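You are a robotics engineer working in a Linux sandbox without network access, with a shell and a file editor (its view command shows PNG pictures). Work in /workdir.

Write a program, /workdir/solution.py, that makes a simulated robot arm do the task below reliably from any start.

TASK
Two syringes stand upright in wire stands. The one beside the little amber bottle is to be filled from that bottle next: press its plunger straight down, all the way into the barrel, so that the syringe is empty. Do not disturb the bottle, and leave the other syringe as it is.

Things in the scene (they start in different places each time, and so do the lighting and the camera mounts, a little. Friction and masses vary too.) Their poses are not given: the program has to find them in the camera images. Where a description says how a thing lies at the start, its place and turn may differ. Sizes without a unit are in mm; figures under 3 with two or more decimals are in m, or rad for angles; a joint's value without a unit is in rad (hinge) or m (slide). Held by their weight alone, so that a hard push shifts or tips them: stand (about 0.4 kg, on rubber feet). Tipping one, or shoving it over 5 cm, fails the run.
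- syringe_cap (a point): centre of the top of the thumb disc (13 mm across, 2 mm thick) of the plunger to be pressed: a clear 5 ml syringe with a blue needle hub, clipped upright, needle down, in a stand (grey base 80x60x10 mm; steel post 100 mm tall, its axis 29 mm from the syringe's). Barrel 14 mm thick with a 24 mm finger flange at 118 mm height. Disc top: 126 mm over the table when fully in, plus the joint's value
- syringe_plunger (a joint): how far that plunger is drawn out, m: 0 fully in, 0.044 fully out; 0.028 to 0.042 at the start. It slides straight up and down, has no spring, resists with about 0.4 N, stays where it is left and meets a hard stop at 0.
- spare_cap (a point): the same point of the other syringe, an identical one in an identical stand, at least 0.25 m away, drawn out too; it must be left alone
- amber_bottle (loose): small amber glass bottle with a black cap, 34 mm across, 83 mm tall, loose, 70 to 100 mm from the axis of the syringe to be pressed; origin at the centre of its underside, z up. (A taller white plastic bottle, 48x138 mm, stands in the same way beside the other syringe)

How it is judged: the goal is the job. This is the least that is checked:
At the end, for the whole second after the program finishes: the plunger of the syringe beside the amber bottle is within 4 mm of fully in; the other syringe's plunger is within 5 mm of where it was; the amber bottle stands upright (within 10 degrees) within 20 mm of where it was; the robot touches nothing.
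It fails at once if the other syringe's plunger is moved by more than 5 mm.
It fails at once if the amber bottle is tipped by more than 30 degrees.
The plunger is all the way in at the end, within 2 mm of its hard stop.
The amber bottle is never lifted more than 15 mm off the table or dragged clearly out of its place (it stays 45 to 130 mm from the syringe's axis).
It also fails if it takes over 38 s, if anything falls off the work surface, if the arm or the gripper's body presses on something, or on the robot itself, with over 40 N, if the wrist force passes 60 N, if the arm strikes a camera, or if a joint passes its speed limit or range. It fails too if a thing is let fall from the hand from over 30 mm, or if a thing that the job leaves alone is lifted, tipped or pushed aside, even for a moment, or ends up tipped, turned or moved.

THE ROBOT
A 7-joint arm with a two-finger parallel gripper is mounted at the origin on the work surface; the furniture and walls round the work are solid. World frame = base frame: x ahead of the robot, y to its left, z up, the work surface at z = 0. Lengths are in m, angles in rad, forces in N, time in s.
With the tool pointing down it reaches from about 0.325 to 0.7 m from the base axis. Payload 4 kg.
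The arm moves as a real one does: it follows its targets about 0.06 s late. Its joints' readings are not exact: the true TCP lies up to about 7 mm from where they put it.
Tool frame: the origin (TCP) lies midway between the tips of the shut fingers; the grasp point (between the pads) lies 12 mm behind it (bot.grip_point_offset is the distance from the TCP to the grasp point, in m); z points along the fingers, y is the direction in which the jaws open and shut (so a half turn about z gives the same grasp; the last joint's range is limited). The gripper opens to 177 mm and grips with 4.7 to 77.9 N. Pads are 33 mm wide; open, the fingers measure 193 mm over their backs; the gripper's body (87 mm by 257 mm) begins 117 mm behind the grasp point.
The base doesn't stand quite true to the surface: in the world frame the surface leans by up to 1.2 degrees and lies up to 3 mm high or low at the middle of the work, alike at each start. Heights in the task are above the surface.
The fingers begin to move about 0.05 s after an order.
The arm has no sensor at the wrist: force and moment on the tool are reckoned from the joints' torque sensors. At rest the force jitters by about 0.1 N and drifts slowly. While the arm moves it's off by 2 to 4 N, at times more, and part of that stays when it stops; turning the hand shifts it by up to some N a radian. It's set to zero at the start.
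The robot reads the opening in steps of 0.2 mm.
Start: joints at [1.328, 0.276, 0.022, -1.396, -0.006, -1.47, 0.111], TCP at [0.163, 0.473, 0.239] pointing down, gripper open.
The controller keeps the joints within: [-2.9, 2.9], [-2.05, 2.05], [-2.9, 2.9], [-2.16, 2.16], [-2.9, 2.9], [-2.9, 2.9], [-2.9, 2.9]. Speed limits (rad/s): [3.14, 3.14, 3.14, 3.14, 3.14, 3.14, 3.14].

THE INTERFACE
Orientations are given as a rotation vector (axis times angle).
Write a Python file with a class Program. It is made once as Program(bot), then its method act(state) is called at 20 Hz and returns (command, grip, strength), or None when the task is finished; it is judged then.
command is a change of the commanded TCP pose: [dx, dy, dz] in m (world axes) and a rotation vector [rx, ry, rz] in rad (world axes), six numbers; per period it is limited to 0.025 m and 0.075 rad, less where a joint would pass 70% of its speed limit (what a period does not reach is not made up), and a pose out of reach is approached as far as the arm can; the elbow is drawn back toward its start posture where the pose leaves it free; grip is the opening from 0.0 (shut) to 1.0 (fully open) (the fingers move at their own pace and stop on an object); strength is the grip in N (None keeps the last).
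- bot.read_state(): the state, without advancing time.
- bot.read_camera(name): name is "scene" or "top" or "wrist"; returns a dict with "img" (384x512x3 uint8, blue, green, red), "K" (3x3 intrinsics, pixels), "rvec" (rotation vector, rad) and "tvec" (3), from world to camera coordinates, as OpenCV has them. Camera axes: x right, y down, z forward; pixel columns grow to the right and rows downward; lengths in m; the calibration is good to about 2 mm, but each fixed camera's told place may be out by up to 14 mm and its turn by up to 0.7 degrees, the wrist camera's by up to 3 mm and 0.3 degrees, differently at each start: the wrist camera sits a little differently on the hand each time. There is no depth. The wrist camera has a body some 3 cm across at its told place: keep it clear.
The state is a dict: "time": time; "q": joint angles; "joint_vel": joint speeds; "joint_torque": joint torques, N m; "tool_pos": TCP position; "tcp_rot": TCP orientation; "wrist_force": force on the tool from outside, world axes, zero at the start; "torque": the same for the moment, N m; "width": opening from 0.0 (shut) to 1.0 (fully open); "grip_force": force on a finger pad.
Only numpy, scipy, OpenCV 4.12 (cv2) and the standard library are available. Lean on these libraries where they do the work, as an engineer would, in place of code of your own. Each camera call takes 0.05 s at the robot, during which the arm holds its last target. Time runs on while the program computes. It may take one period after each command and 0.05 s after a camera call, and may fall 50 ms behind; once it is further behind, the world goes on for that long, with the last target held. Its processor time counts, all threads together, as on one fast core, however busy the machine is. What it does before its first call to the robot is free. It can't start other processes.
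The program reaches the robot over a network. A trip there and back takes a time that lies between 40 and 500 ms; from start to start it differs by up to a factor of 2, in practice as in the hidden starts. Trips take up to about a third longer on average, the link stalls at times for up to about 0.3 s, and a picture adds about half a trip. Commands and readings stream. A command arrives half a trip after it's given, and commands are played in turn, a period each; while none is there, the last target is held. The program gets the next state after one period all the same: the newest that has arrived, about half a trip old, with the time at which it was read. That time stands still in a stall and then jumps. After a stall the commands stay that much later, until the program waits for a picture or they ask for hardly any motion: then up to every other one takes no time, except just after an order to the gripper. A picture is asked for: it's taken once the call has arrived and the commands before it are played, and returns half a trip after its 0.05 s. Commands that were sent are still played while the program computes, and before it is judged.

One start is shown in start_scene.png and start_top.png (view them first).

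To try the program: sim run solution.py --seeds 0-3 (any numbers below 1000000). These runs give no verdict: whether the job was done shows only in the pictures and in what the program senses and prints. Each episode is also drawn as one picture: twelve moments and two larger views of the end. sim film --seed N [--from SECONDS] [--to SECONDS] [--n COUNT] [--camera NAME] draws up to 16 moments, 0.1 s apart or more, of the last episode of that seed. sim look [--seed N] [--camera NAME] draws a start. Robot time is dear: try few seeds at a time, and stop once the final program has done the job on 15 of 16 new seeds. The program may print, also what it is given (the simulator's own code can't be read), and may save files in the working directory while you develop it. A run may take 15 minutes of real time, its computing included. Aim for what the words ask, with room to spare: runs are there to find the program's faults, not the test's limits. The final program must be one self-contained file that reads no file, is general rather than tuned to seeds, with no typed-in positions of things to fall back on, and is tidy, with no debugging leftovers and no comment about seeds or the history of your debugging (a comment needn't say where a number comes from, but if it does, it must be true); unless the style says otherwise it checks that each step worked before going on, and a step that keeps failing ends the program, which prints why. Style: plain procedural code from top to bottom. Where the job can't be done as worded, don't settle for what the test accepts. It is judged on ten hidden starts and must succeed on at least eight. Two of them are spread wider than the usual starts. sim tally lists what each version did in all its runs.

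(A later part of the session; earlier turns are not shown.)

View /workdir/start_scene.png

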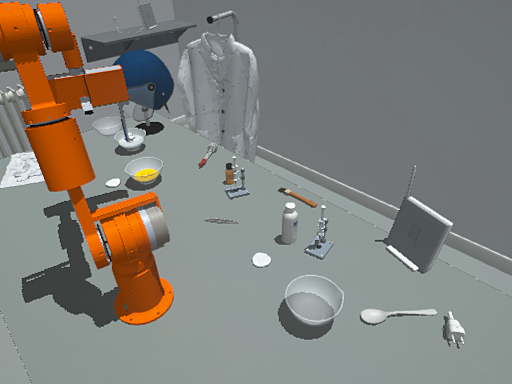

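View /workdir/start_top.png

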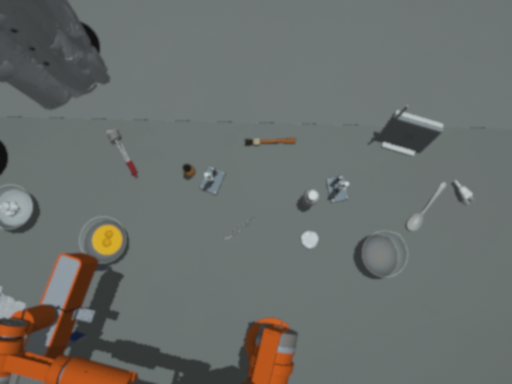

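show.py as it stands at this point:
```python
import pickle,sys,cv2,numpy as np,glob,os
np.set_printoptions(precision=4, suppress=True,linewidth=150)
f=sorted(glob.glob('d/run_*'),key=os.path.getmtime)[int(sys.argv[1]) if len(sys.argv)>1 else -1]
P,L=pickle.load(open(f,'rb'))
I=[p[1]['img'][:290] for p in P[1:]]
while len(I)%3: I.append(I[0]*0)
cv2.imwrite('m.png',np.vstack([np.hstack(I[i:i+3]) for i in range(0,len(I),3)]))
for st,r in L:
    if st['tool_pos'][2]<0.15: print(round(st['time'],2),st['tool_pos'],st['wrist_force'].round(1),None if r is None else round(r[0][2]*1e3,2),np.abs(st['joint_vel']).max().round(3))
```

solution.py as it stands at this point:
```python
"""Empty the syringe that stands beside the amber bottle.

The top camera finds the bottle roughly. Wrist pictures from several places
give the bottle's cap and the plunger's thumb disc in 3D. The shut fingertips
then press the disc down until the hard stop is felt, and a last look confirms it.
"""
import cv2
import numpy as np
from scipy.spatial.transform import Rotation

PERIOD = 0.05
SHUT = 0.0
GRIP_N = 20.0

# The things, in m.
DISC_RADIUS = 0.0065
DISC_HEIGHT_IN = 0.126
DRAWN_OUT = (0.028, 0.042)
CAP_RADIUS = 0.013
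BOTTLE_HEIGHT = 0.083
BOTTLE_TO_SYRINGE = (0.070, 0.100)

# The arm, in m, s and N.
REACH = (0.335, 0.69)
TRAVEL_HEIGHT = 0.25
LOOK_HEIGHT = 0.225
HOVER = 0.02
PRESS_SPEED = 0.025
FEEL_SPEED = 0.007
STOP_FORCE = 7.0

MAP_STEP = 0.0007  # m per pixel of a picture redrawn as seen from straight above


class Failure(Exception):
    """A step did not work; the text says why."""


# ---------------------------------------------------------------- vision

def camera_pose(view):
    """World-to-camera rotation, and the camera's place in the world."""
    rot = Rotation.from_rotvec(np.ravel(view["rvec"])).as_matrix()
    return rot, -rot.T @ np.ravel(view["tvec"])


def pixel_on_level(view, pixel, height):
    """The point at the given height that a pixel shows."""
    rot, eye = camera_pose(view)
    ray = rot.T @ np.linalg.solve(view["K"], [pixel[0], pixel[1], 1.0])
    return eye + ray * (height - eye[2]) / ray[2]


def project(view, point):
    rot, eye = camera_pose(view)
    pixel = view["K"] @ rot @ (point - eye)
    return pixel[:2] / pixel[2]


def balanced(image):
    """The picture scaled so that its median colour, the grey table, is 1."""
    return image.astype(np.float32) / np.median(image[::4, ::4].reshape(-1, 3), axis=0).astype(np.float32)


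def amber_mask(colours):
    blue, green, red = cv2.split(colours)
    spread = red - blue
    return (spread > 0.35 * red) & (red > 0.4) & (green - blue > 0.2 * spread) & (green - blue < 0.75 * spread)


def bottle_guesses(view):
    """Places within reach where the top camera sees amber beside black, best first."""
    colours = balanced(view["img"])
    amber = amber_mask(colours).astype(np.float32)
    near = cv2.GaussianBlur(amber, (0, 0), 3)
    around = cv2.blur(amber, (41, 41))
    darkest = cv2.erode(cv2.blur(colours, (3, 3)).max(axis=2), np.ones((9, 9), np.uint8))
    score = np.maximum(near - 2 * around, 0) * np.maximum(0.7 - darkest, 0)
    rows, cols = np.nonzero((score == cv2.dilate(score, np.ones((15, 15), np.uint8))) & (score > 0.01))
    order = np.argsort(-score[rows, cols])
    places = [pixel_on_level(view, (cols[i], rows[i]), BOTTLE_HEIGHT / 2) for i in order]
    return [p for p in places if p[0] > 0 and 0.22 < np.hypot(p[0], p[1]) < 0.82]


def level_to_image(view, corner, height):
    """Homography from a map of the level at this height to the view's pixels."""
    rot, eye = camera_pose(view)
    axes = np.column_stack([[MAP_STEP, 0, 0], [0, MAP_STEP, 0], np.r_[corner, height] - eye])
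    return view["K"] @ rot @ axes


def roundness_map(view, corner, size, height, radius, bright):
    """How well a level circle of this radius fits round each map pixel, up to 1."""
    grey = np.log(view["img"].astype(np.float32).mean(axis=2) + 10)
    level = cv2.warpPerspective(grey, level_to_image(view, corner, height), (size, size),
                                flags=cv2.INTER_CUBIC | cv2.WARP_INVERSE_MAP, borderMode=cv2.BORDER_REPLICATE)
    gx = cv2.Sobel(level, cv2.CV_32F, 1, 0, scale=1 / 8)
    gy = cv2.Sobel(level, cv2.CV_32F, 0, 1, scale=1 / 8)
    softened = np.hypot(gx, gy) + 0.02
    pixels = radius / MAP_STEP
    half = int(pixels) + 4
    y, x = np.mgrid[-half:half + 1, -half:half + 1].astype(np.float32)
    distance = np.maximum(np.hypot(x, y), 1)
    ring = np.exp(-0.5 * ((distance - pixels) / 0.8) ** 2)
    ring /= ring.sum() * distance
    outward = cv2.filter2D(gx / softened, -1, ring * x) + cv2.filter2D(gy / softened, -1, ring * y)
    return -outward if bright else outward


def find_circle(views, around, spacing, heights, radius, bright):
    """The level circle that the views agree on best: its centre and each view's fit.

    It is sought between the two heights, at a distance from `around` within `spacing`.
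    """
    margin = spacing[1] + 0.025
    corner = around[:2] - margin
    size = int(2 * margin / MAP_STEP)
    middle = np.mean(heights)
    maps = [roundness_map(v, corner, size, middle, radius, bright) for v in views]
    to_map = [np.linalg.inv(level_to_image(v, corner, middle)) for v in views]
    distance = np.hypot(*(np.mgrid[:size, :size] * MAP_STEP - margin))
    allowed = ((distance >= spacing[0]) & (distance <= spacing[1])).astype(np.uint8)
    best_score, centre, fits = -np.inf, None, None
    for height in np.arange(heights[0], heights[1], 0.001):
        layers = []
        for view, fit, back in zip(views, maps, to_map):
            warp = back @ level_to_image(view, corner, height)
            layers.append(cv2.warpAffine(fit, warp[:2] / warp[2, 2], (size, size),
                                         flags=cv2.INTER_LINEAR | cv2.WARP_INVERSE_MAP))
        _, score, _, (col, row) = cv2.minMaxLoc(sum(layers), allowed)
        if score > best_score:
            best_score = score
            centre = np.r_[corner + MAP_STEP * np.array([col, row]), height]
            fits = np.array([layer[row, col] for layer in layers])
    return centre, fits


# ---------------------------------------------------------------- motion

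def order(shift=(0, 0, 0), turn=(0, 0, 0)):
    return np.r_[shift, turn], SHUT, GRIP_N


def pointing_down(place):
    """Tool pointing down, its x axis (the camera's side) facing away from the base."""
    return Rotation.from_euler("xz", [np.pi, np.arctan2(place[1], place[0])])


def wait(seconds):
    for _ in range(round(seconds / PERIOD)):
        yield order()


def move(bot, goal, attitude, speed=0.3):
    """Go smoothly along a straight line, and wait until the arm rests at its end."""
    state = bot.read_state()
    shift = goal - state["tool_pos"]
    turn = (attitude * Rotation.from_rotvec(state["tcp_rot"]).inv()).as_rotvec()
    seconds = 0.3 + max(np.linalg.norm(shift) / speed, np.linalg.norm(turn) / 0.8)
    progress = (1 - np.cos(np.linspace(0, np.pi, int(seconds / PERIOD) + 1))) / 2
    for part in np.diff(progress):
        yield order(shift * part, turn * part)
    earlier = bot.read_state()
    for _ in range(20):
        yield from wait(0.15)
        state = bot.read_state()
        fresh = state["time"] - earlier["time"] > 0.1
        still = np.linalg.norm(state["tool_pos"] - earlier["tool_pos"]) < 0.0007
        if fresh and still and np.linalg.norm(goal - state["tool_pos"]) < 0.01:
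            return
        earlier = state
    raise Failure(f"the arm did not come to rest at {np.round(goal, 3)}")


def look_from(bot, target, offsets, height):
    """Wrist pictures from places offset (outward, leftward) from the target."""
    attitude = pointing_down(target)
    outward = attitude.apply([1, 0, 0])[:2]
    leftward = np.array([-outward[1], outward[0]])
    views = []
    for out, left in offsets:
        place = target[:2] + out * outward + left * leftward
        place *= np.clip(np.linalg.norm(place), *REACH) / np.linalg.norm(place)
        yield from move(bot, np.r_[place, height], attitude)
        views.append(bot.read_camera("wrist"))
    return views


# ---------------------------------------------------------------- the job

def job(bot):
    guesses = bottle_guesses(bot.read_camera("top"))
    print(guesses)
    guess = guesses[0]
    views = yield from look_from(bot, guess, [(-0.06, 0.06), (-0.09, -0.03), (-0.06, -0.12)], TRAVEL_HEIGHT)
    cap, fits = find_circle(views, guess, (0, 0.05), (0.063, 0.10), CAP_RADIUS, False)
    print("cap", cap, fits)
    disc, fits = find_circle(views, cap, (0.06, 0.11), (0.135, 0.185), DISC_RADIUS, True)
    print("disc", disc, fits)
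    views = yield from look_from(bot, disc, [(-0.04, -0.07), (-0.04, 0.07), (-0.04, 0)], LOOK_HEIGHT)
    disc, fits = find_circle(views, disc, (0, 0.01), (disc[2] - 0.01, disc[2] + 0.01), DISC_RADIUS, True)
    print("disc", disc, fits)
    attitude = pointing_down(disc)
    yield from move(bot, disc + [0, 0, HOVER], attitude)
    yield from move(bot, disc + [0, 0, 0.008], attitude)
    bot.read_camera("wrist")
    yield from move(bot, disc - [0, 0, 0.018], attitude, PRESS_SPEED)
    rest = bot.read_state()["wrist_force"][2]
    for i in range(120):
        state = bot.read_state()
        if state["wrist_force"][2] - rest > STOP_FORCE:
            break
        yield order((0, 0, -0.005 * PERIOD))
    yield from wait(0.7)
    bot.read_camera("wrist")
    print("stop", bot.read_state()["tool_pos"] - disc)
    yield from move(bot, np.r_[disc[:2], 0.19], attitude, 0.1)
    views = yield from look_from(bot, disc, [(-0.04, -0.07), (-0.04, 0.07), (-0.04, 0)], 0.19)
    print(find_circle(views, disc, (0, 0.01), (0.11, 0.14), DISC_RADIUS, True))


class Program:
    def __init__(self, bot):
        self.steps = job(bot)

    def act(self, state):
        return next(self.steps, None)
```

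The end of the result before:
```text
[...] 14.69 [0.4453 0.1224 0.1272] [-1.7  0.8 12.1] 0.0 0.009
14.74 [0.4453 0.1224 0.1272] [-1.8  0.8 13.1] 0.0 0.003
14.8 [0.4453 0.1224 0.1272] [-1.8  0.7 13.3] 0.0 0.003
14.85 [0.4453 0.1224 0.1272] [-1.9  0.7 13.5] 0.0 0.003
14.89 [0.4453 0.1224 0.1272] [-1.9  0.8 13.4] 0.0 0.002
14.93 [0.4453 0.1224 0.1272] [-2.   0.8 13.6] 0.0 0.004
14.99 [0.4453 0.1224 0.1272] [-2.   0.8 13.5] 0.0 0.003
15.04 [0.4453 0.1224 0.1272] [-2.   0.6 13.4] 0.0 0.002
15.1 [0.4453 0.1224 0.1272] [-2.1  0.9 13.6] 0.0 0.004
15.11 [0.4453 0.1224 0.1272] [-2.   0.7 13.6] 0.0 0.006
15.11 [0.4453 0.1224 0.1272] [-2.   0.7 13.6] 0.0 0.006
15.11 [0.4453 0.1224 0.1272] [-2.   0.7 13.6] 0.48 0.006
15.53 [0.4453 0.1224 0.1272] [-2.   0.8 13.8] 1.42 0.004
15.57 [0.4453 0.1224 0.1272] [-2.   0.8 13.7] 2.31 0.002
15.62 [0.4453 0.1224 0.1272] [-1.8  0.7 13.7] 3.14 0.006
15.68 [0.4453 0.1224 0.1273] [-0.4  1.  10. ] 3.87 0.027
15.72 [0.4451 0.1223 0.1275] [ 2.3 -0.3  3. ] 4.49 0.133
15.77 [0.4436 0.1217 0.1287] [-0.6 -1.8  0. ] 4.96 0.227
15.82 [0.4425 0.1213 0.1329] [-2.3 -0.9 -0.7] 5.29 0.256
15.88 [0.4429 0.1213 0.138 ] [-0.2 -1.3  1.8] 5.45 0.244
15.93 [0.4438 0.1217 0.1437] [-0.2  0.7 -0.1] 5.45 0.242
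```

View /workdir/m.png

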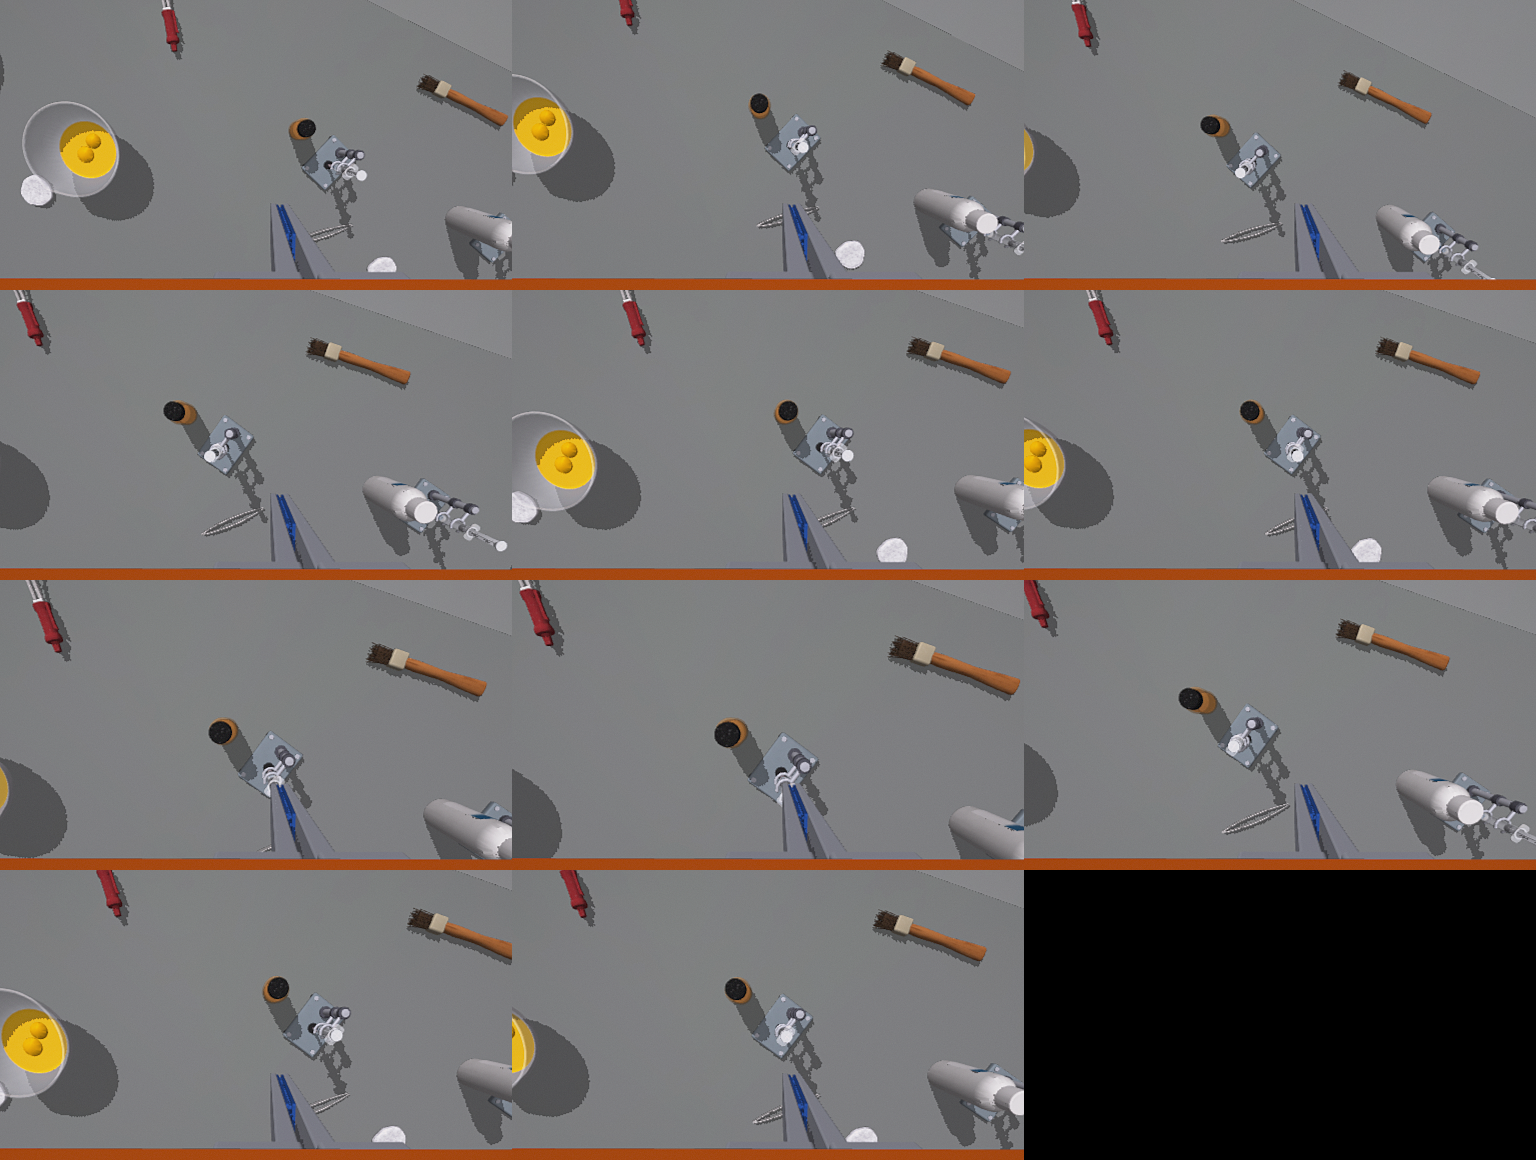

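```bash
cd /workdir; python3 - <<'E'
s=open('solution.py').read()
a=s.index("# The arm, in m"); b=s.index("MAP_STEP =")
s=s[:a]+'''# The arm, in m, s and N.
REACH = (0.335, 0.68)
SURVEY_HEIGHT = 0.25
LOOK_CLEARANCE = 0.065
HOVER = 0.012
FREE_TRAVEL = 0.018  # the plunger surely goes this far before its stop
PRESS_SPEED = 0.015
FEEL_SPEED = 0.007
MAX_LEAD = 0.0035  # the target never runs further ahead of the hand, which bounds the force
STOP_FORCE = 7.0
LAST_TRY_TIME = 22.0  # no new attempt is begun after this

# Where the hand goes to look at a thing: (outward, leftward) from it.
SURVEY_PLACES = [(-0.06, 0.06), (-0.09, -0.03), (-0.06, -0.12)]
CLOSE_PLACES = [(-0.04, -0.085), (-0.04, 0.055)]

GOOD_FIT = 0.45
'''+s[b:]
s=s.replace("DISC_HEIGHT_IN = 0.126\nDRAWN_OUT = (0.028, 0.042)\n","DISC_HEIGHT_IN = 0.126\nDRAWN_OUT = (0.028, 0.042)\nHEIGHT_DOUBT = 0.015  # the table's lean and the arm's and camera's errors together\n")
a=s.index("# ---------------------------------------------------------------- motion")
s=s[:a]+'''def seen_twice(fits):
    return np.sort(fits)[-2] > GOOD_FIT


def amber_beside(view, cap):
    """Whether the view shows amber glass round the cap."""
    centre = project(view, np.r_[cap[:2], cap[2] / 2])
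    patch = cv2.getRectSubPix(balanced(view["img"]), (31, 31), tuple(centre))
    return amber_mask(patch).sum() > 20


def find_cap(views, around):
    """The black cap of the amber bottle near the given place, or None."""
    heights = (BOTTLE_HEIGHT - 0.03, BOTTLE_HEIGHT + 0.01)
    cap, fits = find_circle(views, around, (0, 0.05), heights, CAP_RADIUS, bright=False)
    return cap if seen_twice(fits) and any(amber_beside(view, cap) for view in views) else None


def find_disc(views, around, spacing, heights):
    """The centre of a thumb disc's top, or None."""
    disc, fits = find_circle(views, around, spacing, heights, DISC_RADIUS, bright=True)
    return disc if seen_twice(fits) else None


# ---------------------------------------------------------------- motion

def order(shift=(0, 0, 0), turn=(0, 0, 0)):
    return np.r_[shift, turn], SHUT, GRIP_N


def pointing_down(place):
    """Tool pointing down, its x axis (the camera's side) facing away from the base."""
    return Rotation.from_euler("xz", [np.pi, np.arctan2(place[1], place[0])])


def cylindrical(point):
    return np.array([np.hypot(point[0], point[1]), np.arctan2(point[1], point[0]), point[2]])


def wait(seconds):
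    for _ in range(round(seconds / PERIOD)):
        yield order()


def move(bot, goal, attitude, speed=0.3):
    """Go smoothly to a pose, on an arc round the base, and wait until the hand rests there."""
    state = bot.read_state()
    start = state["tool_pos"]
    turn = (attitude * Rotation.from_rotvec(state["tcp_rot"]).inv()).as_rotvec()
    seconds = 0.3 + max(np.linalg.norm(goal - start) / speed, np.linalg.norm(turn) / 0.7)
    progress = (1 - np.cos(np.linspace(0, np.pi, int(seconds / PERIOD) + 1))) / 2
    radius, angle, height = (cylindrical(start) + np.outer(progress, cylindrical(goal) - cylindrical(start))).T
    path = np.column_stack([radius * np.cos(angle), radius * np.sin(angle), height])
    for shift, part in zip(np.diff(path, axis=0), np.diff(progress)):
        yield order(shift, turn * part)
    earlier = bot.read_state()
    for _ in range(12):
        yield from wait(0.15)
        state = bot.read_state()
        fresh = state["time"] - earlier["time"] > 0.1
        still = np.linalg.norm(state["tool_pos"] - earlier["tool_pos"]) < 0.0007
        if fresh and still and np.linalg.norm(goal - state["tool_pos"]) < 0.015:
            return
        earlier = state
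    raise Failure(f"the hand did not come to rest at {np.round(goal, 3)}")


def look_from(bot, target, places, height):
    """Wrist pictures of the target, one from each of the places."""
    attitude = pointing_down(target)
    views = []
    for outward, leftward in places:
        place = (target + attitude.apply([outward, -leftward, 0]))[:2]
        place *= np.clip(np.linalg.norm(place), *REACH) / np.linalg.norm(place)
        yield from move(bot, np.r_[place, height], attitude)
        views.append(bot.read_camera("wrist"))
    return views


# ---------------------------------------------------------------- the steps

def find_syringe(bot):
    """The amber bottle's cap and the thumb disc of the syringe beside it."""
    spacing = (BOTTLE_TO_SYRINGE[0] - 0.01, BOTTLE_TO_SYRINGE[1] + 0.01)
    heights = (DISC_HEIGHT_IN + DRAWN_OUT[0] - HEIGHT_DOUBT, DISC_HEIGHT_IN + DRAWN_OUT[1] + HEIGHT_DOUBT)
    reason = "the top camera shows nothing like the amber bottle"
    for guess in bottle_guesses(bot.read_camera("top")):
        if bot.read_state()["time"] > LAST_SEARCH_TIME:
            break
        views = yield from look_from(bot, guess, SURVEY_PLACES, SURVEY_HEIGHT)
        cap = find_cap(views, guess)
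        if cap is None:
            reason = "the wrist camera did not confirm the amber bottle"
            continue
        disc = find_disc(views, cap, spacing, heights)
        if disc is None:
            views += yield from look_from(bot, cap, SECOND_SURVEY_PLACES, SURVEY_HEIGHT)
            disc = find_disc(views, cap, spacing, heights)
        if disc is None:
            raise Failure("no plunger was found beside the amber bottle")
        return cap, disc
    raise Failure(reason)


def measure_disc(bot, disc):
    """A closer look at the disc, which confirms it and sharpens its place."""
    heights = (disc[2] - 0.008, disc[2] + 0.008)
    views = []
    for places in (CLOSE_PLACES, SECOND_CLOSE_PLACES):
        views += yield from look_from(bot, disc, places, disc[2] + LOOK_CLEARANCE)
        closer = find_disc(views, disc, (0, 0.008), heights)
        if closer is not None:
            return closer
    raise Failure("the thumb disc was not found again on a closer look")


def hover_over(bot, disc):
    attitude = pointing_down(disc)
    for height in (2 * HOVER, HOVER, HOVER):
        yield from move(bot, disc + [0, 0, height], attitude, speed=0.15)
        if height == HOVER and np.linalg.norm((bot.read_state()["tool_pos"] - disc)[:2]) < 0.0015:
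            return
    raise Failure("the fingertips could not be lined up with the thumb disc")


def press(bot, disc):
    """Push straight down until the hand is held up, then lift off. Returns the height reached."""
    state = bot.read_state()
    rest_force = state["wrist_force"][2]
    target = state["tool_pos"][2]
    floor = min(disc[2] - DRAWN_OUT[1] - 0.008, DISC_HEIGHT_IN - 0.005)
    deadline = state["time"] + 10
    held = 0
    while held < 6 and target > floor and state["time"] < deadline:
        lead = state["tool_pos"][2] - target
        blocked = state["wrist_force"][2] - rest_force > STOP_FORCE and lead > 0.0008
        held = held + 1 if blocked else 0
        speed = PRESS_SPEED if target > disc[2] - FREE_TRAVEL else FEEL_SPEED
        step = 0.0 if blocked else np.clip(MAX_LEAD - lead, 0, speed * PERIOD)
        target -= step
        yield order((0, 0, -step))
        state = bot.read_state()
    for _ in range(12):
        yield order((0, 0, 0.01 * PERIOD))
    yield from wait(0.2)
    yield from move(bot, disc + [0, 0, 2 * HOVER], pointing_down(disc), speed=0.1)
    if held < 6:
        raise Failure("the plunger's hard stop was not felt")
    return state["tool_pos"][2]


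def job(bot):
    cap, disc = yield from find_syringe(bot)
    disc = yield from measure_disc(bot, disc)
    yield from hover_over(bot, disc)
    stop = yield from press(bot, disc)
    views = yield from look_from(bot, disc, CLOSE_PLACES, disc[2] + 2 * HOVER + 0.01)
    after, fits = find_circle(views, disc, (0, 0.008), (stop - 0.012, disc[2] + 0.005), DISC_RADIUS, True)
    print("disc", disc, "stop", stop, "after", after, fits, "cap", cap, find_cap(views, cap))


class Program:
    def __init__(self, bot):
        self.steps = job(bot)

    def act(self, state):
        try:
            return next(self.steps, None)
        except Failure as failure:
            print(f"Stopped: {failure}.")
            return None
'''
s=s.replace("LAST_TRY_TIME = 22.0  # no new attempt is begun after this","LAST_SEARCH_TIME = 14.0  # a search begun later would leave no time to press")
s=s.replace("CLOSE_PLACES = [(-0.04, -0.085), (-0.04, 0.055)]","SECOND_SURVEY_PLACES = [(0.0, -0.17), (-0.14, -0.03), (0.0, 0.12)]\nCLOSE_PLACES = [(-0.04, -0.085), (-0.04, 0.055)]\nSECOND_CLOSE_PLACES = [(-0.12, 0.03), (0.0, -0.11)]")
open('solution.py','w').write(s)
E
cat solution.py rec_tail.py > dev.py; for s in 28 37 25 23; do sim run dev.py --seeds $s; done
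```

```text
seed 28: ran (21.8 s, 0.28 s of it while the program computed)
  peaks (forces smoothed over 0.04 s; joint_speed as a share of its limit): {'wrist_N': 10.01, 'joint_speed': 0.26}
  printed:
    disc [0.6276 0.3033 0.165 ] stop 0.12719892919430548 after [0.6275 0.3032 0.1242] [0.4775 0.5226] cap [0.6626 0.3775 0.073 ] [0.6625 0.3774 0.067 ]
    d/run_14059788.pk
seed 28 drawn, picture: /workdir/pics/film_4_28.png
1 run
seed 37: ran (24.82 s, 0.28 s of it while the program computed)
  peaks (forces smoothed over 0.04 s; joint_speed as a share of its limit): {'wrist_N': 8.39, 'joint_speed': 0.25}
  printed:
    disc [ 0.4181 -0.2503  0.149 ] stop 0.12462789739582711 after [ 0.4124 -0.2504  0.1126] [0.3771 0.4825] cap [ 0.3845 -0.1635  0.066 ] None
    d/run_14088236.pk
seed 37 drawn, picture: /workdir/pics/film_5_37.png
1 run
seed 25: ran (21.65 s, 0.26 s of it while the program computed)
  peaks (forces smoothed over 0.04 s; joint_speed as a share of its limit): {'wrist_N': 13.25, 'joint_speed': 0.24}
  printed:
    disc [0.451  0.0439 0.157 ] stop 0.1264994908487494 after [0.4453 0.0438 0.1145] [0.4528 0.4761] cap [0.4307 0.1328 0.071 ] [0.4306 0.132  0.078 ]
    d/run_14113948.pk
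seed 25 drawn, picture: /workdir/pics/film_6_25.png
1 run
seed 23: ran (24.17 s, 0.28 s of it while the program computed)
  peaks (forces smoothed over 0.04 s; joint_speed as a share of its limit): {'wrist_N': 15.06, 'joint_speed': 0.23}
  printed:
    disc [0.5802 0.1521 0.166 ] stop 0.12645596803829665 after [0.5759 0.1555 0.1175] [0.5054 0.4925] cap [0.6278 0.2179 0.073 ] [0.6284 0.2178 0.069 ]
    d/run_14144246.pk
seed 23 drawn, picture: /workdir/pics/film_7_23.png
1 run
```

```bash
cd /workdir; cat > crops.py <<'E'
import pickle,sys,cv2,numpy as np,glob,os,solution as S
np.set_printoptions(precision=4, suppress=True,linewidth=150)
rows=[]
for f in sorted(glob.glob('d/run_*'),key=os.path.getmtime)[int(sys.argv[1]):int(sys.argv[2]) if len(sys.argv)>2 else None]:
    P,L=pickle.load(open(f,'rb'))
    low=min((s['tool_pos'] for s,_ in L),key=lambda p:p[2])
    J=[]
    for n,c,st in P[1:]:
        J.append(cv2.resize(cv2.getRectSubPix(c['img'],(56,56),tuple(S.project(c,low+[0,0,.005]))),None,fx=4,fy=4,interpolation=cv2.INTER_CUBIC))
    J=J[:5]+J[-2:]
    rows.append(np.hstack(J))
    print(f,[round(p[2]['time'],1) for p in P],L[-1][0]['time'],max(s['wrist_force'][2] for s,_ in L).round(1))
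cv2.imwrite('m.png',np.vstack(rows))
E
python3 crops.py -4
```

View /workdir/m.png

View /workdir/pics/film_5_37.png

```text
d/run_14059788.pk [0.1, 2.8, 4.3, 5.5, 6.8, 8.1, 19.2, 20.4] 20.2583 13.1
d/run_14088236.pk [0.1, 3.6, 5.0, 6.8, 8.7, 9.9, 11.5, 13.6, 22.2, 23.4] 23.2417 9.5
d/run_14113948.pk [0.1, 2.9, 4.2, 6.0, 8.1, 9.5, 19.0, 20.2] 20.0917 15.5
d/run_14144246.pk [0.1, 3.0, 4.7, 6.5, 8.2, 9.4, 21.2, 22.8] 22.5417 15.7
```

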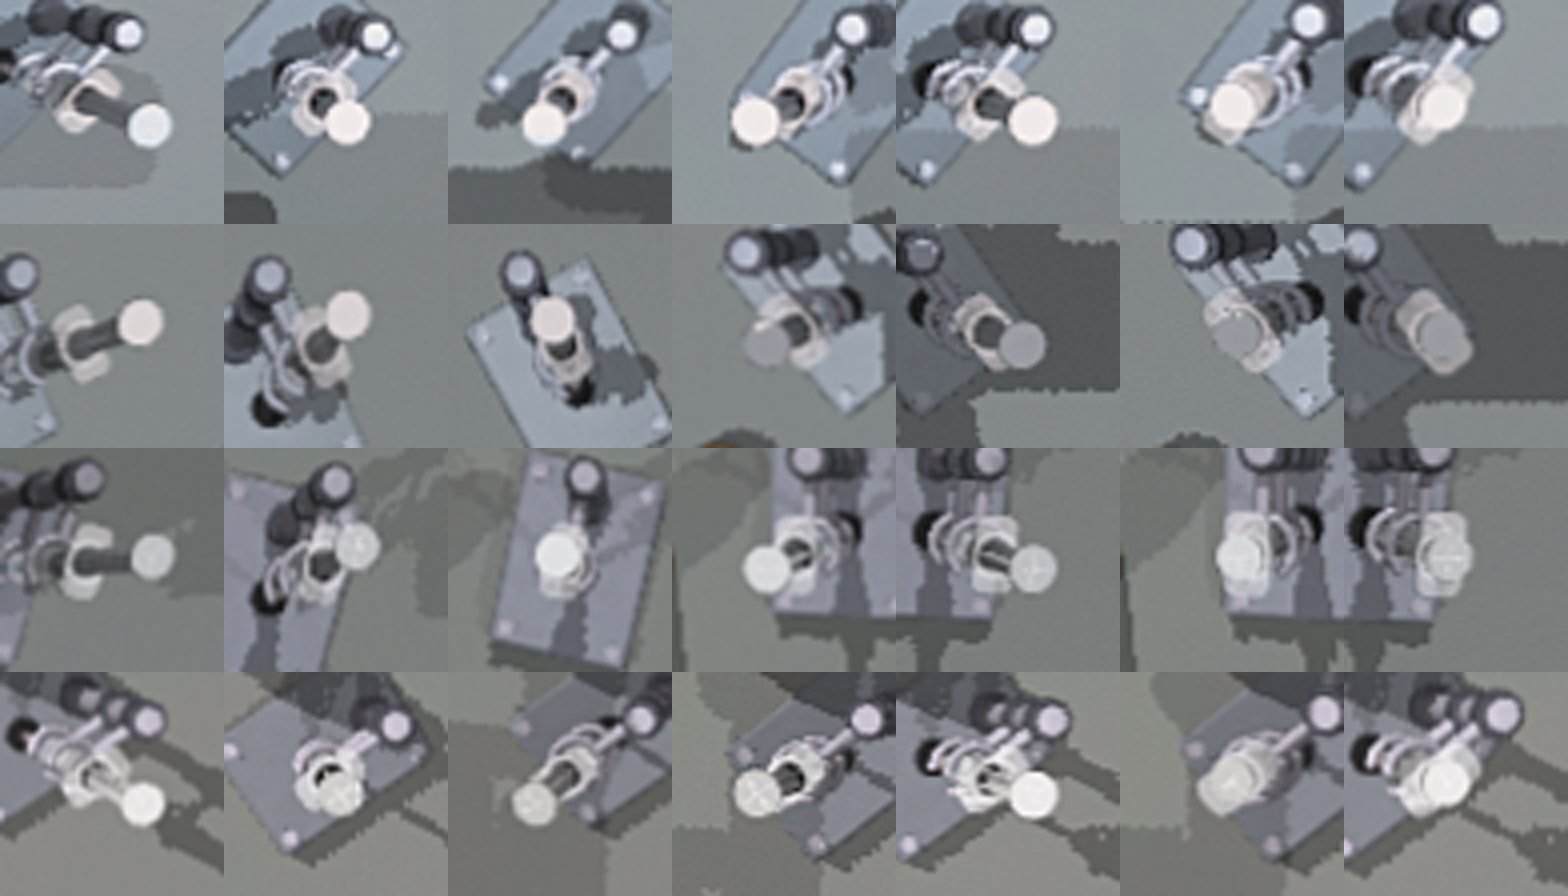

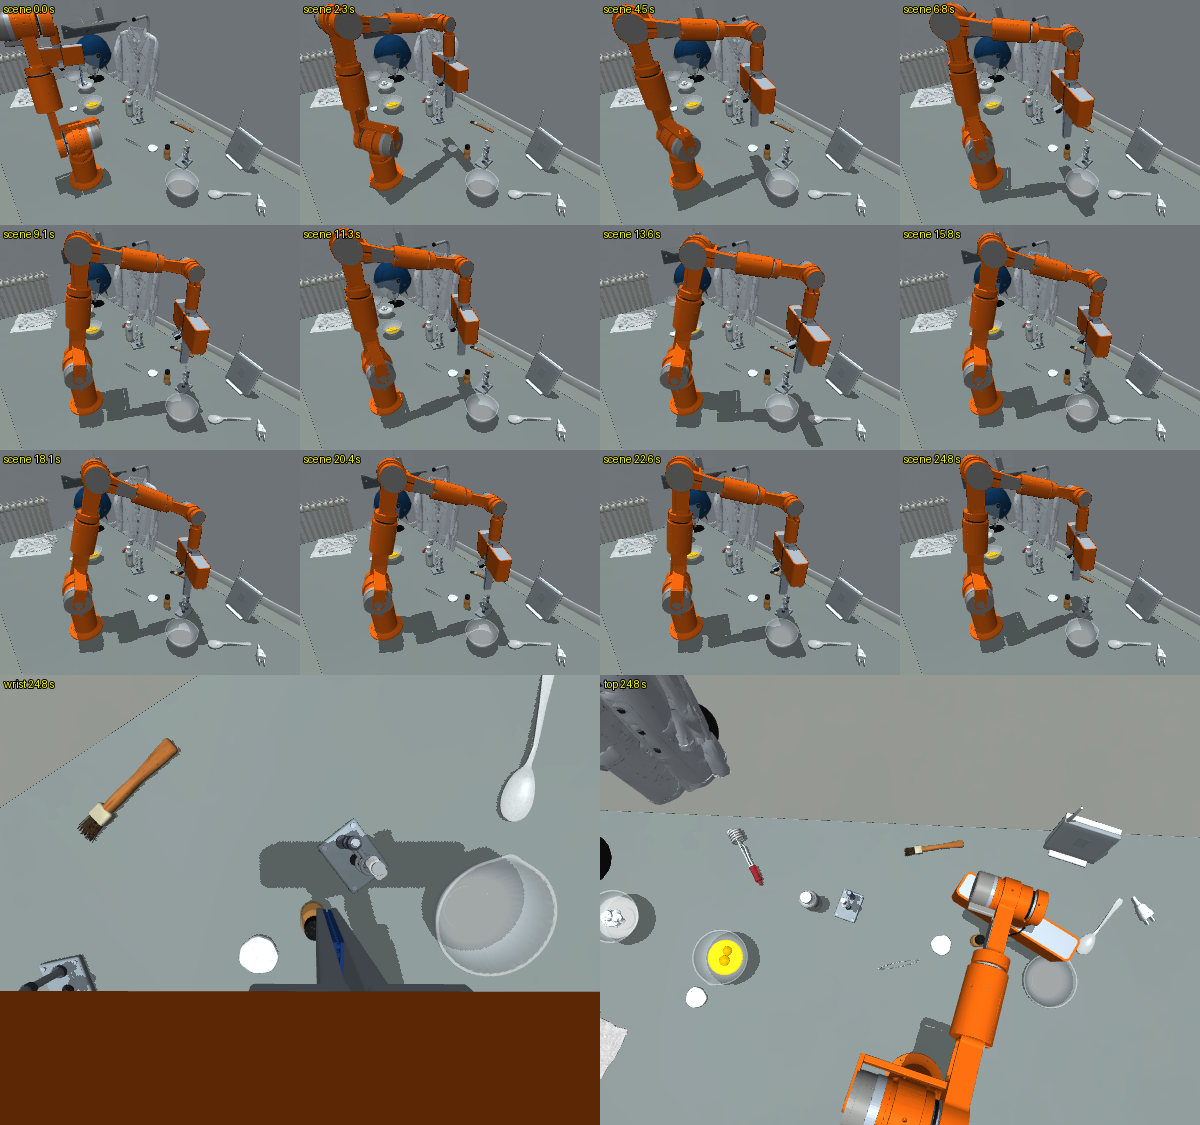

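```bash
cd /workdir; cat > t3.py <<'E'
import pickle,sys,cv2,numpy as np,glob,os,solution as S
from scipy.spatial.transform import Rotation as R
np.set_printoptions(precision=3, suppress=True,linewidth=150)
for f in sorted(glob.glob('d/run_*'),key=os.path.getmtime)[int(sys.argv[1]):]:
    P,L=pickle.load(open(f,'rb'))
    V=[p[1] for p in P[1:]]
    low=min((s['tool_pos'] for s,_ in L),key=lambda p:p[2])
    g=S.bottle_guesses(P[0][1])[0]
    cap,cf=S.find_circle(V[:3],g,(0,.05),(.053,.093),.013,False)
    print(f,'cap',cap,cf,'guess err',(cap-g)[:2])
    for n in (3,5): 
        d,ft=S.find_circle(V[:n],cap,(.06,.11),(.139,.183),.0065,True); print('  disc',d,ft)
        print('    runner-up',*S.find_circle(V[:n],d,(.008,.12),(.139,.183),.0065,True))
    print('  after',*S.find_circle(V[-2:],d,(0,.003),(low[2]+.01,d[2]+.005),.0065,True), 'before',S.find_circle(V[3:5],d,(0,.003),(low[2]+.01,d[2]+.005),.0065,True)[1])
    ys=[]
    for n,c,st in P[1:6]:
        Rt=R.from_rotvec(st['tcp_rot']); rot,eye=S.camera_pose(c)
        u,v=S.project(c,st['tool_pos']+Rt.apply([.0165,0,-.015])); u=int(u);v=int(v)
        w=c['img'][v-2:v+3,u-15:u+16].astype(float); m=np.clip((w[...,0]-w[...,2])/(w[...,0]+w[...,2])-.2,0,None)
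        uu=u-15+(m.sum(0)*np.arange(31)).sum()/m.sum()
        ray=Rt.inv().apply(rot.T@np.linalg.solve(c['K'],[uu,v,1])); o=Rt.inv().apply(eye-st['tool_pos'])
        ys.append((o+ray*(-.015-o[2])/ray[2])[1]*1e3)
    print('  tip y mm',np.array(ys),'cam',o)
E
python3 t3.py -4; python3 show.py -1 | awk 'NR%3==0'
```

```text
d/run_14059788.pk cap [0.663 0.378 0.073] [0.853 0.886 0.868] guess err [ 0.013 -0.002]
  disc [0.628 0.303 0.165] [0.829 0.78  0.806]
    runner-up [0.63  0.291 0.139] [ 0.837 -0.027  0.048]
  disc [0.628 0.303 0.165] [0.829 0.78  0.806 0.799 0.781]
    runner-up [0.635 0.322 0.161] [ 0.436 -0.05   0.277 -0.003  0.264]
  after [0.627 0.306 0.137] [0.16  0.373] before [0.781 0.823]
  tip y mm [-1.089 -0.875 -1.178 -1.309 -1.066] cam [ 0.068 -0.021 -0.223]
d/run_14088236.pk cap [ 0.385 -0.164  0.066] [0.82  0.821 0.87 ] guess err [ 0.001 -0.011]
  disc [ 0.419 -0.25   0.149] [0.693 0.698 0.705]
    runner-up [ 0.424 -0.235  0.14 ] [0.395 0.454 0.294]
  disc [ 0.418 -0.25   0.149] [0.741 0.591 0.672 0.295 0.524]
    runner-up [ 0.424 -0.234  0.143] [ 0.431  0.428  0.252 -0.025  0.042]
  after [ 0.419 -0.247  0.135] [0.009 0.411] before [0.423 0.716]
  tip y mm [-1.021 -1.202 -1.043 -0.94  -2.451] cam [ 0.068 -0.021 -0.223]
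d/run_14113948.pk cap [0.431 0.133 0.071] [0.851 0.876 0.737] guess err [0.026 0.017]
  disc [0.451 0.045 0.157] [0.805 0.602 0.554]
    runner-up [0.447 0.057 0.182] [0.766 0.199 0.089]
  disc [0.451 0.044 0.157] [0.751 0.633 0.565 0.623 0.709]
    runner-up [0.448 0.056 0.181] [ 0.642  0.276  0.099  0.241 -0.044]
  after [0.45  0.041 0.136] [0.33  0.005] before [0.738 0.771]
  tip y mm [-2.479 -2.612 -2.55  -2.632 -2.813] cam [ 0.068 -0.021 -0.223]
d/run_14144246.pk cap [0.628 0.218 0.073] [0.865 0.903 0.705] guess err [0.005 0.022]
  disc [0.58  0.152 0.166] [0.792 0.582 0.801]
    runner-up [0.573 0.156 0.139] [0.153 0.083 0.817]
  disc [0.58  0.152 0.166] [0.792 0.582 0.801 0.751 0.769]
    runner-up [0.573 0.156 0.139] [ 0.153  0.083  0.817  0.103 -0.01 ]
  after [0.581 0.151 0.143] [0.539 0.113] before [0.772 0.746]
  tip y mm [ 0.018 -0.106  0.145 -0.165 -0.298] cam [ 0.068 -0.021 -0.223]
14.03 [0.5802 0.1509 0.1484] [-1.7 -4.   0.8] -0.35 0.036
14.18 [0.5801 0.151  0.1465] [-1.1 -0.6 -0.8] -0.35 0.017
14.33 [0.5801 0.1511 0.1455] [-2.2 -1.  -0.8] -0.35 0.017
14.47 [0.58   0.1513 0.1445] [-1.2 -0.6  0.5] -0.35 0.018
14.62 [0.5801 0.1514 0.1434] [-0.9  0.1  1. ] -0.35 0.017
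14.78 [0.58   0.1513 0.1423] [-0.8 -1.6 -0.4] -0.35 0.019
14.93 [0.5801 0.1514 0.1413] [ 1.  -1.7 -0.4] -0.35 0.017
15.08 [0.5801 0.1514 0.1402] [ 0.9 -3.1 -0.7] -0.35 0.018
15.23 [0.58   0.1514 0.1392] [ 1.3 -1.2 -0.1] -0.35 0.018
15.38 [0.58   0.1514 0.1382] [-1.  -0.8  1.4] -0.35 0.017
15.53 [0.58   0.1514 0.1371] [-1.1 -0.1  1.8] -0.35 0.017
15.68 [0.58   0.1514 0.136 ] [-3.3 -0.4  0.1] -0.35 0.015
15.82 [0.58   0.1514 0.135 ] [-3.4 -1.5 -0.5] -0.35 0.017
15.97 [0.58   0.1514 0.134 ] [-2.4 -2.2  0.1] -0.35 0.016
16.13 [0.58   0.1514 0.1329] [-0.6 -1.8 -0.4] -0.35 0.015
16.27 [0.58   0.1514 0.1319] [ 0.4 -1.7 -0.3] -0.35 0.014
16.43 [0.58   0.1514 0.1308] [-0.2 -1.8  0.3] -0.35 0.019
16.58 [0.58   0.1514 0.1297] [-1.  -2.  -0.8] -0.35 0.017
16.73 [0.58   0.1514 0.1287] [-0.8 -1.1 -1.2] -0.35 0.016
16.88 [0.58   0.1514 0.1277] [-0.5 -1.8 -0.8] -0.35 0.017
17.03 [0.58   0.1514 0.1268] [-0.7 -0.5  1.5] -0.35 0.005
17.18 [0.58   0.1514 0.1267] [-1.1 -0.5  6.9] -0.35 0.005
17.32 [0.5801 0.1514 0.1266] [-2.2 -0.4 10.5] -0.0 0.006
17.48 [0.5802 0.1514 0.1265] [-2.6 -0.3 15.5] -0.0 0.003
17.62 [0.5802 0.1514 0.1264] [-2.7 -0.1 15.6] 0.5 0.003
17.78 [0.5802 0.1514 0.1264] [-2.8 -0.2 15.6] 0.5 0.003
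17.86 [0.5802 0.1514 0.1265] [-2.6 -0.  15.3] 0.5 0.007
18.08 [0.58   0.1513 0.1265] [-1.6  0.  12.5] 0.5 0.003
18.23 [0.58   0.1514 0.1266] [-0.7 -0.2  7.3] 0.0 0.006
18.38 [0.58   0.1513 0.1268] [-0.5 -0.1  1.9] 1.43 0.021
18.53 [0.5789 0.1509 0.1272] [-2.2 -0.6 -0.7] 3.9 0.046
18.68 [0.5789 0.151  0.1319] [-1.3 -2.1 -2.6] 5.33 0.159
18.83 [0.5795 0.152  0.1459] [-0.2 -0.9 -0.1] 5.33 0.246
```

```bash
cd /workdir; python3 - <<'E'
s=open('solution.py').read()
a=s.index("def seen_twice"); b=s.index("def amber_beside")
s=s[:a]+'''def good_views(fits):
    return np.count_nonzero(fits > GOOD_FIT)


'''+s[b:]
a=s.index("    return cap if seen_twice"); b=s.index("# ---------------------------------------------------------------- motion")
s=s[:a]+'''    return cap if good_views(fits) >= 2 and any(amber_beside(view, cap) for view in views) else None


def best_disc(views, cap):
    """The likeliest drawn-out thumb disc beside the bottle, and each view's fit."""
    spacing = (BOTTLE_TO_SYRINGE[0] - 0.01, BOTTLE_TO_SYRINGE[1] + 0.01)
    heights = (DISC_HEIGHT_IN + DRAWN_OUT[0] - HEIGHT_DOUBT, DISC_HEIGHT_IN + DRAWN_OUT[1] + HEIGHT_DOUBT)
    return find_circle(views, cap, spacing, heights, DISC_RADIUS, bright=True)


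def disc_still_up(views, disc):
    """Where the disc is if it still stands clear of the flange, or None.

    A disc that is down blends in with the flange, so only a raised one can be measured.
    """
    heights = (DISC_HEIGHT_IN + 0.01, disc[2] + 0.005)
    place, fits = find_circle(views, disc, (0, 0.008), heights, DISC_RADIUS, bright=True)
    return place if good_views(fits) == len(views) else None


'''+s[b:]
a=s.index("def find_syringe"); b=s.index("class Program")
s=s[:a]+'''def find_bottle(bot):
    """The amber bottle's cap, and the wrist pictures that show it."""
    for guess in bottle_guesses(bot.read_camera("top")):
        if bot.read_state()["time"] > LAST_SEARCH_TIME:
            break
        views = yield from look_from(bot, guess, SURVEY_PLACES, SURVEY_HEIGHT)
        cap = find_cap(views, guess)
        if cap is not None:
            return cap, views
    raise Failure("the amber bottle was not found")


def find_disc(bot, cap, views):
    """The centre of the thumb disc's top; more pictures are taken until three agree on it."""
    disc, _ = best_disc(views, cap)
    for places in (CLOSE_PLACES, EXTRA_PLACES):
        views = views + (yield from look_from(bot, disc, places, CLOSE_HEIGHT))
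        disc, fits = best_disc(views, cap)
        if good_views(fits) >= 3:
            return disc
    raise Failure("no plunger was found beside the amber bottle")


def hover_over(bot, disc):
    """Line the shut fingertips up just above the disc."""
    attitude = pointing_down(disc)
    yield from move(bot, disc + [0, 0, 2 * HOVER], attitude, speed=0.15)
    for _ in range(3):
        yield from move(bot, disc + [0, 0, HOVER], attitude, speed=0.15)
        state = bot.read_state()
        if np.linalg.norm((state["tool_pos"] - disc)[:2]) < 0.0015 and state["width"] < 0.02:
            return
    raise Failure("the shut fingertips could not be lined up with the thumb disc")


def press(bot, disc):
    """Push straight down until the hand is held up. Returns that height, or None if it never is."""
    state = bot.read_state()
    rest_force = state["wrist_force"][2]
    target = state["tool_pos"][2]
    deadline = state["time"] + PRESS_TIME
    held = 0
    while target > DISC_HEIGHT_IN - HEIGHT_DOUBT and state["time"] < deadline:
        lead = state["tool_pos"][2] - target
        blocked = state["wrist_force"][2] - rest_force > STOP_FORCE and lead > 0.0008
        held = held + 1 if blocked else 0
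        if held * PERIOD > HOLD_TIME:
            return state["tool_pos"][2]
        speed = PRESS_SPEED if target > disc[2] - FREE_TRAVEL else FEEL_SPEED
        step = 0.0 if blocked else np.clip(MAX_LEAD - lead, 0, speed * PERIOD)
        target -= step
        yield order((0, 0, -step))
        state = bot.read_state()
    return None


def lift_off(bot, disc):
    """Take the load off slowly, so that the fingertips do not drag the disc, then rise."""
    for _ in range(round(2 * MAX_LEAD / (UNLOAD_SPEED * PERIOD))):
        yield order((0, 0, UNLOAD_SPEED * PERIOD))
    yield from wait(0.2)
    yield from move(bot, np.r_[disc[:2], CHECK_HEIGHT], pointing_down(disc), speed=0.12)


def job(bot):
    cap, views = yield from find_bottle(bot)
    disc = yield from find_disc(bot, cap, views)
    while True:
        yield from hover_over(bot, disc)
        stop = yield from press(bot, disc)
        yield from lift_off(bot, disc)
        views = yield from look_from(bot, disc, CLOSE_PLACES, CHECK_HEIGHT)
        raised = disc_still_up(views, disc)
        if raised is not None:
            disc, trouble = raised, "the plunger still stands out after pressing"
        elif stop is None:
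            trouble = "the plunger's hard stop was not felt"
        elif abs(stop - DISC_HEIGHT_IN) > STOP_TOLERANCE:
            trouble = f"the hand was held up at {stop * 1000:.0f} mm, not at the plunger's hard stop"
        else:
            print(f"Done: the disc went from {disc[2] * 1000:.0f} mm down to its stop at {stop * 1000:.1f} mm.")
            return
        if bot.read_state()["time"] > LAST_PRESS_TIME:
            raise Failure(trouble)


'''+s[b:]
a=s.index("# The arm, in m"); b=s.index("class Failure")
s=s[:a]+'''# Moving and pressing, in m, s and N.
REACH = (0.335, 0.68)
HOVER = 0.012
FREE_TRAVEL = 0.018  # the plunger surely goes this far before its stop
PRESS_SPEED = 0.015
FEEL_SPEED = 0.007
UNLOAD_SPEED = 0.01
MAX_LEAD = 0.0035  # the target never runs further ahead of the hand, which bounds the force
STOP_FORCE = 7.0
HOLD_TIME = 0.27
STOP_TOLERANCE = 0.01
PRESS_TIME = 12.0
LAST_SEARCH_TIME = 12.0  # a search or a press begun later than these might not end in time
LAST_PRESS_TIME = 25.0

# Where the hand goes to look at a thing: (outward, leftward) from it, and how high.
SURVEY_PLACES = [(-0.06, 0.06), (-0.09, -0.03), (-0.06, -0.12)]
CLOSE_PLACES = [(-0.04, -0.085), (-0.04, 0.055)]
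EXTRA_PLACES = [(-0.12, 0.10), (-0.14, -0.04), (0.0, -0.13)]
SURVEY_HEIGHT = 0.25
CLOSE_HEIGHT = 0.225
CHECK_HEIGHT = 0.2

MAP_STEP = 0.0007  # m per pixel of a picture redrawn as seen from straight above
GOOD_FIT = 0.45  # a view shows a circle if it fits at least this well


'''+s[b:]
s=s.replace("then press the disc down until the hard stop is felt, and a last look confirms it.","then press the disc down until the hard stop is felt, and a last look checks\nthat the disc no longer stands out.")
open('solution.py','w').write(s)
E
python3 - <<'E'
import pickle,glob,os,numpy as np,solution as S
for f in sorted(glob.glob('d/run_*'),key=os.path.getmtime)[-4:]:
    P,L=pickle.load(open(f,'rb')); V=[p[1] for p in P[1:]]
    cap=S.find_cap(V[:3],S.bottle_guesses(P[0][1])[0]); d,ft=S.best_disc(V[:5],cap)
    print(d,S.good_views(ft),S.disc_still_up(V[3:5],d),S.disc_still_up(V[-2:],d),S.find_circle(V[-2:],d,(0,.008),(.136,d[2]+.005),.0065,True)[1],
      [S.find_cap(V[:3],cap+o) for o in ([.12,-.1,0],[0,-.12,0],[.1,.1,0])])
E
cat solution.py rec_tail.py > dev.py; sim run dev.py --seeds 100-103; python3 crops.py -4
```

View /workdir/m.png

```text
[0.6276656  0.30342773 0.165     ] 5 [0.6275656  0.30332773 0.166     ] None [0.52608746 0.15410316] [None, None, None]
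[ 0.41820813 -0.25023991  0.149     ] 4 None None [0.01660285 0.5669038 ] [None, None, None]
[0.45110242 0.04401303 0.157     ] 5 [0.45100242 0.04391303 0.159     ] None [0.5436075  0.00967753] [None, None, None]
[0.58027283 0.15222039 0.166     ] 5 [0.58017283 0.15212039 0.166     ] None [0.5621406  0.09367471] [None, None, None]
seed 100: ran (19.76 s, 0.47 s of it while the program computed)
  peaks (forces smoothed over 0.04 s; joint_speed as a share of its limit): {'wrist_N': 10.21, 'joint_speed': 0.2}
  printed:
    Done: the disc went from 155 mm down to its stop at 128.2 mm.
    d/run_14298990.pk
seed 101: ran (24.42 s, 0.45 s of it while the program computed)
  peaks (forces smoothed over 0.04 s; joint_speed as a share of its limit): {'wrist_N': 10.44, 'joint_speed': 0.25}
  printed:
    Done: the disc went from 164 mm down to its stop at 125.2 mm.
    d/run_14294674.pk
seed 102: ran (22.02 s, 0.42 s of it while the program computed)
  peaks (forces smoothed over 0.04 s; joint_speed as a share of its limit): {'wrist_N': 19.11, 'joint_speed': 0.24}
  printed:
    Done: the disc went from 157 mm down to its stop at 127.1 mm.
    d/run_14294204.pk
seed 103: ran (23.04 s, 0.43 s of it while the program computed)
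  peaks (forces smoothed over 0.04 s; joint_speed as a share of its limit): {'wrist_N': 11.36, 'joint_speed': 0.21}
  printed:
    Done: the disc went from 150 mm down to its stop at 123.9 mm.
    d/run_14295334.pk
seed 100 drawn, picture: /workdir/pics/film_11_100.png
seed 101 drawn, picture: /workdir/pics/film_11_101.png
seed 102 drawn, picture: /workdir/pics/film_11_102.png
seed 103 drawn, picture: /workdir/pics/film_11_103.png
4 run
d/run_14294204.pk [0.1, 2.5, 4.1, 5.9, 8.0, 9.2, 19.4, 20.7] 20.4083 20.4
d/run_14294674.pk [0.1, 3.3, 4.9, 6.7, 8.6, 10.2, 21.9, 23.1] 22.9167 12.4
d/run_14295334.pk [0.1, 4.0, 5.9, 7.5, 9.3, 10.5, 20.2, 21.7] 21.5583 11.5
d/run_14298990.pk [0.1, 2.3, 3.9, 5.1, 6.5, 7.7, 17.2, 18.4] 18.2917 12.4
```

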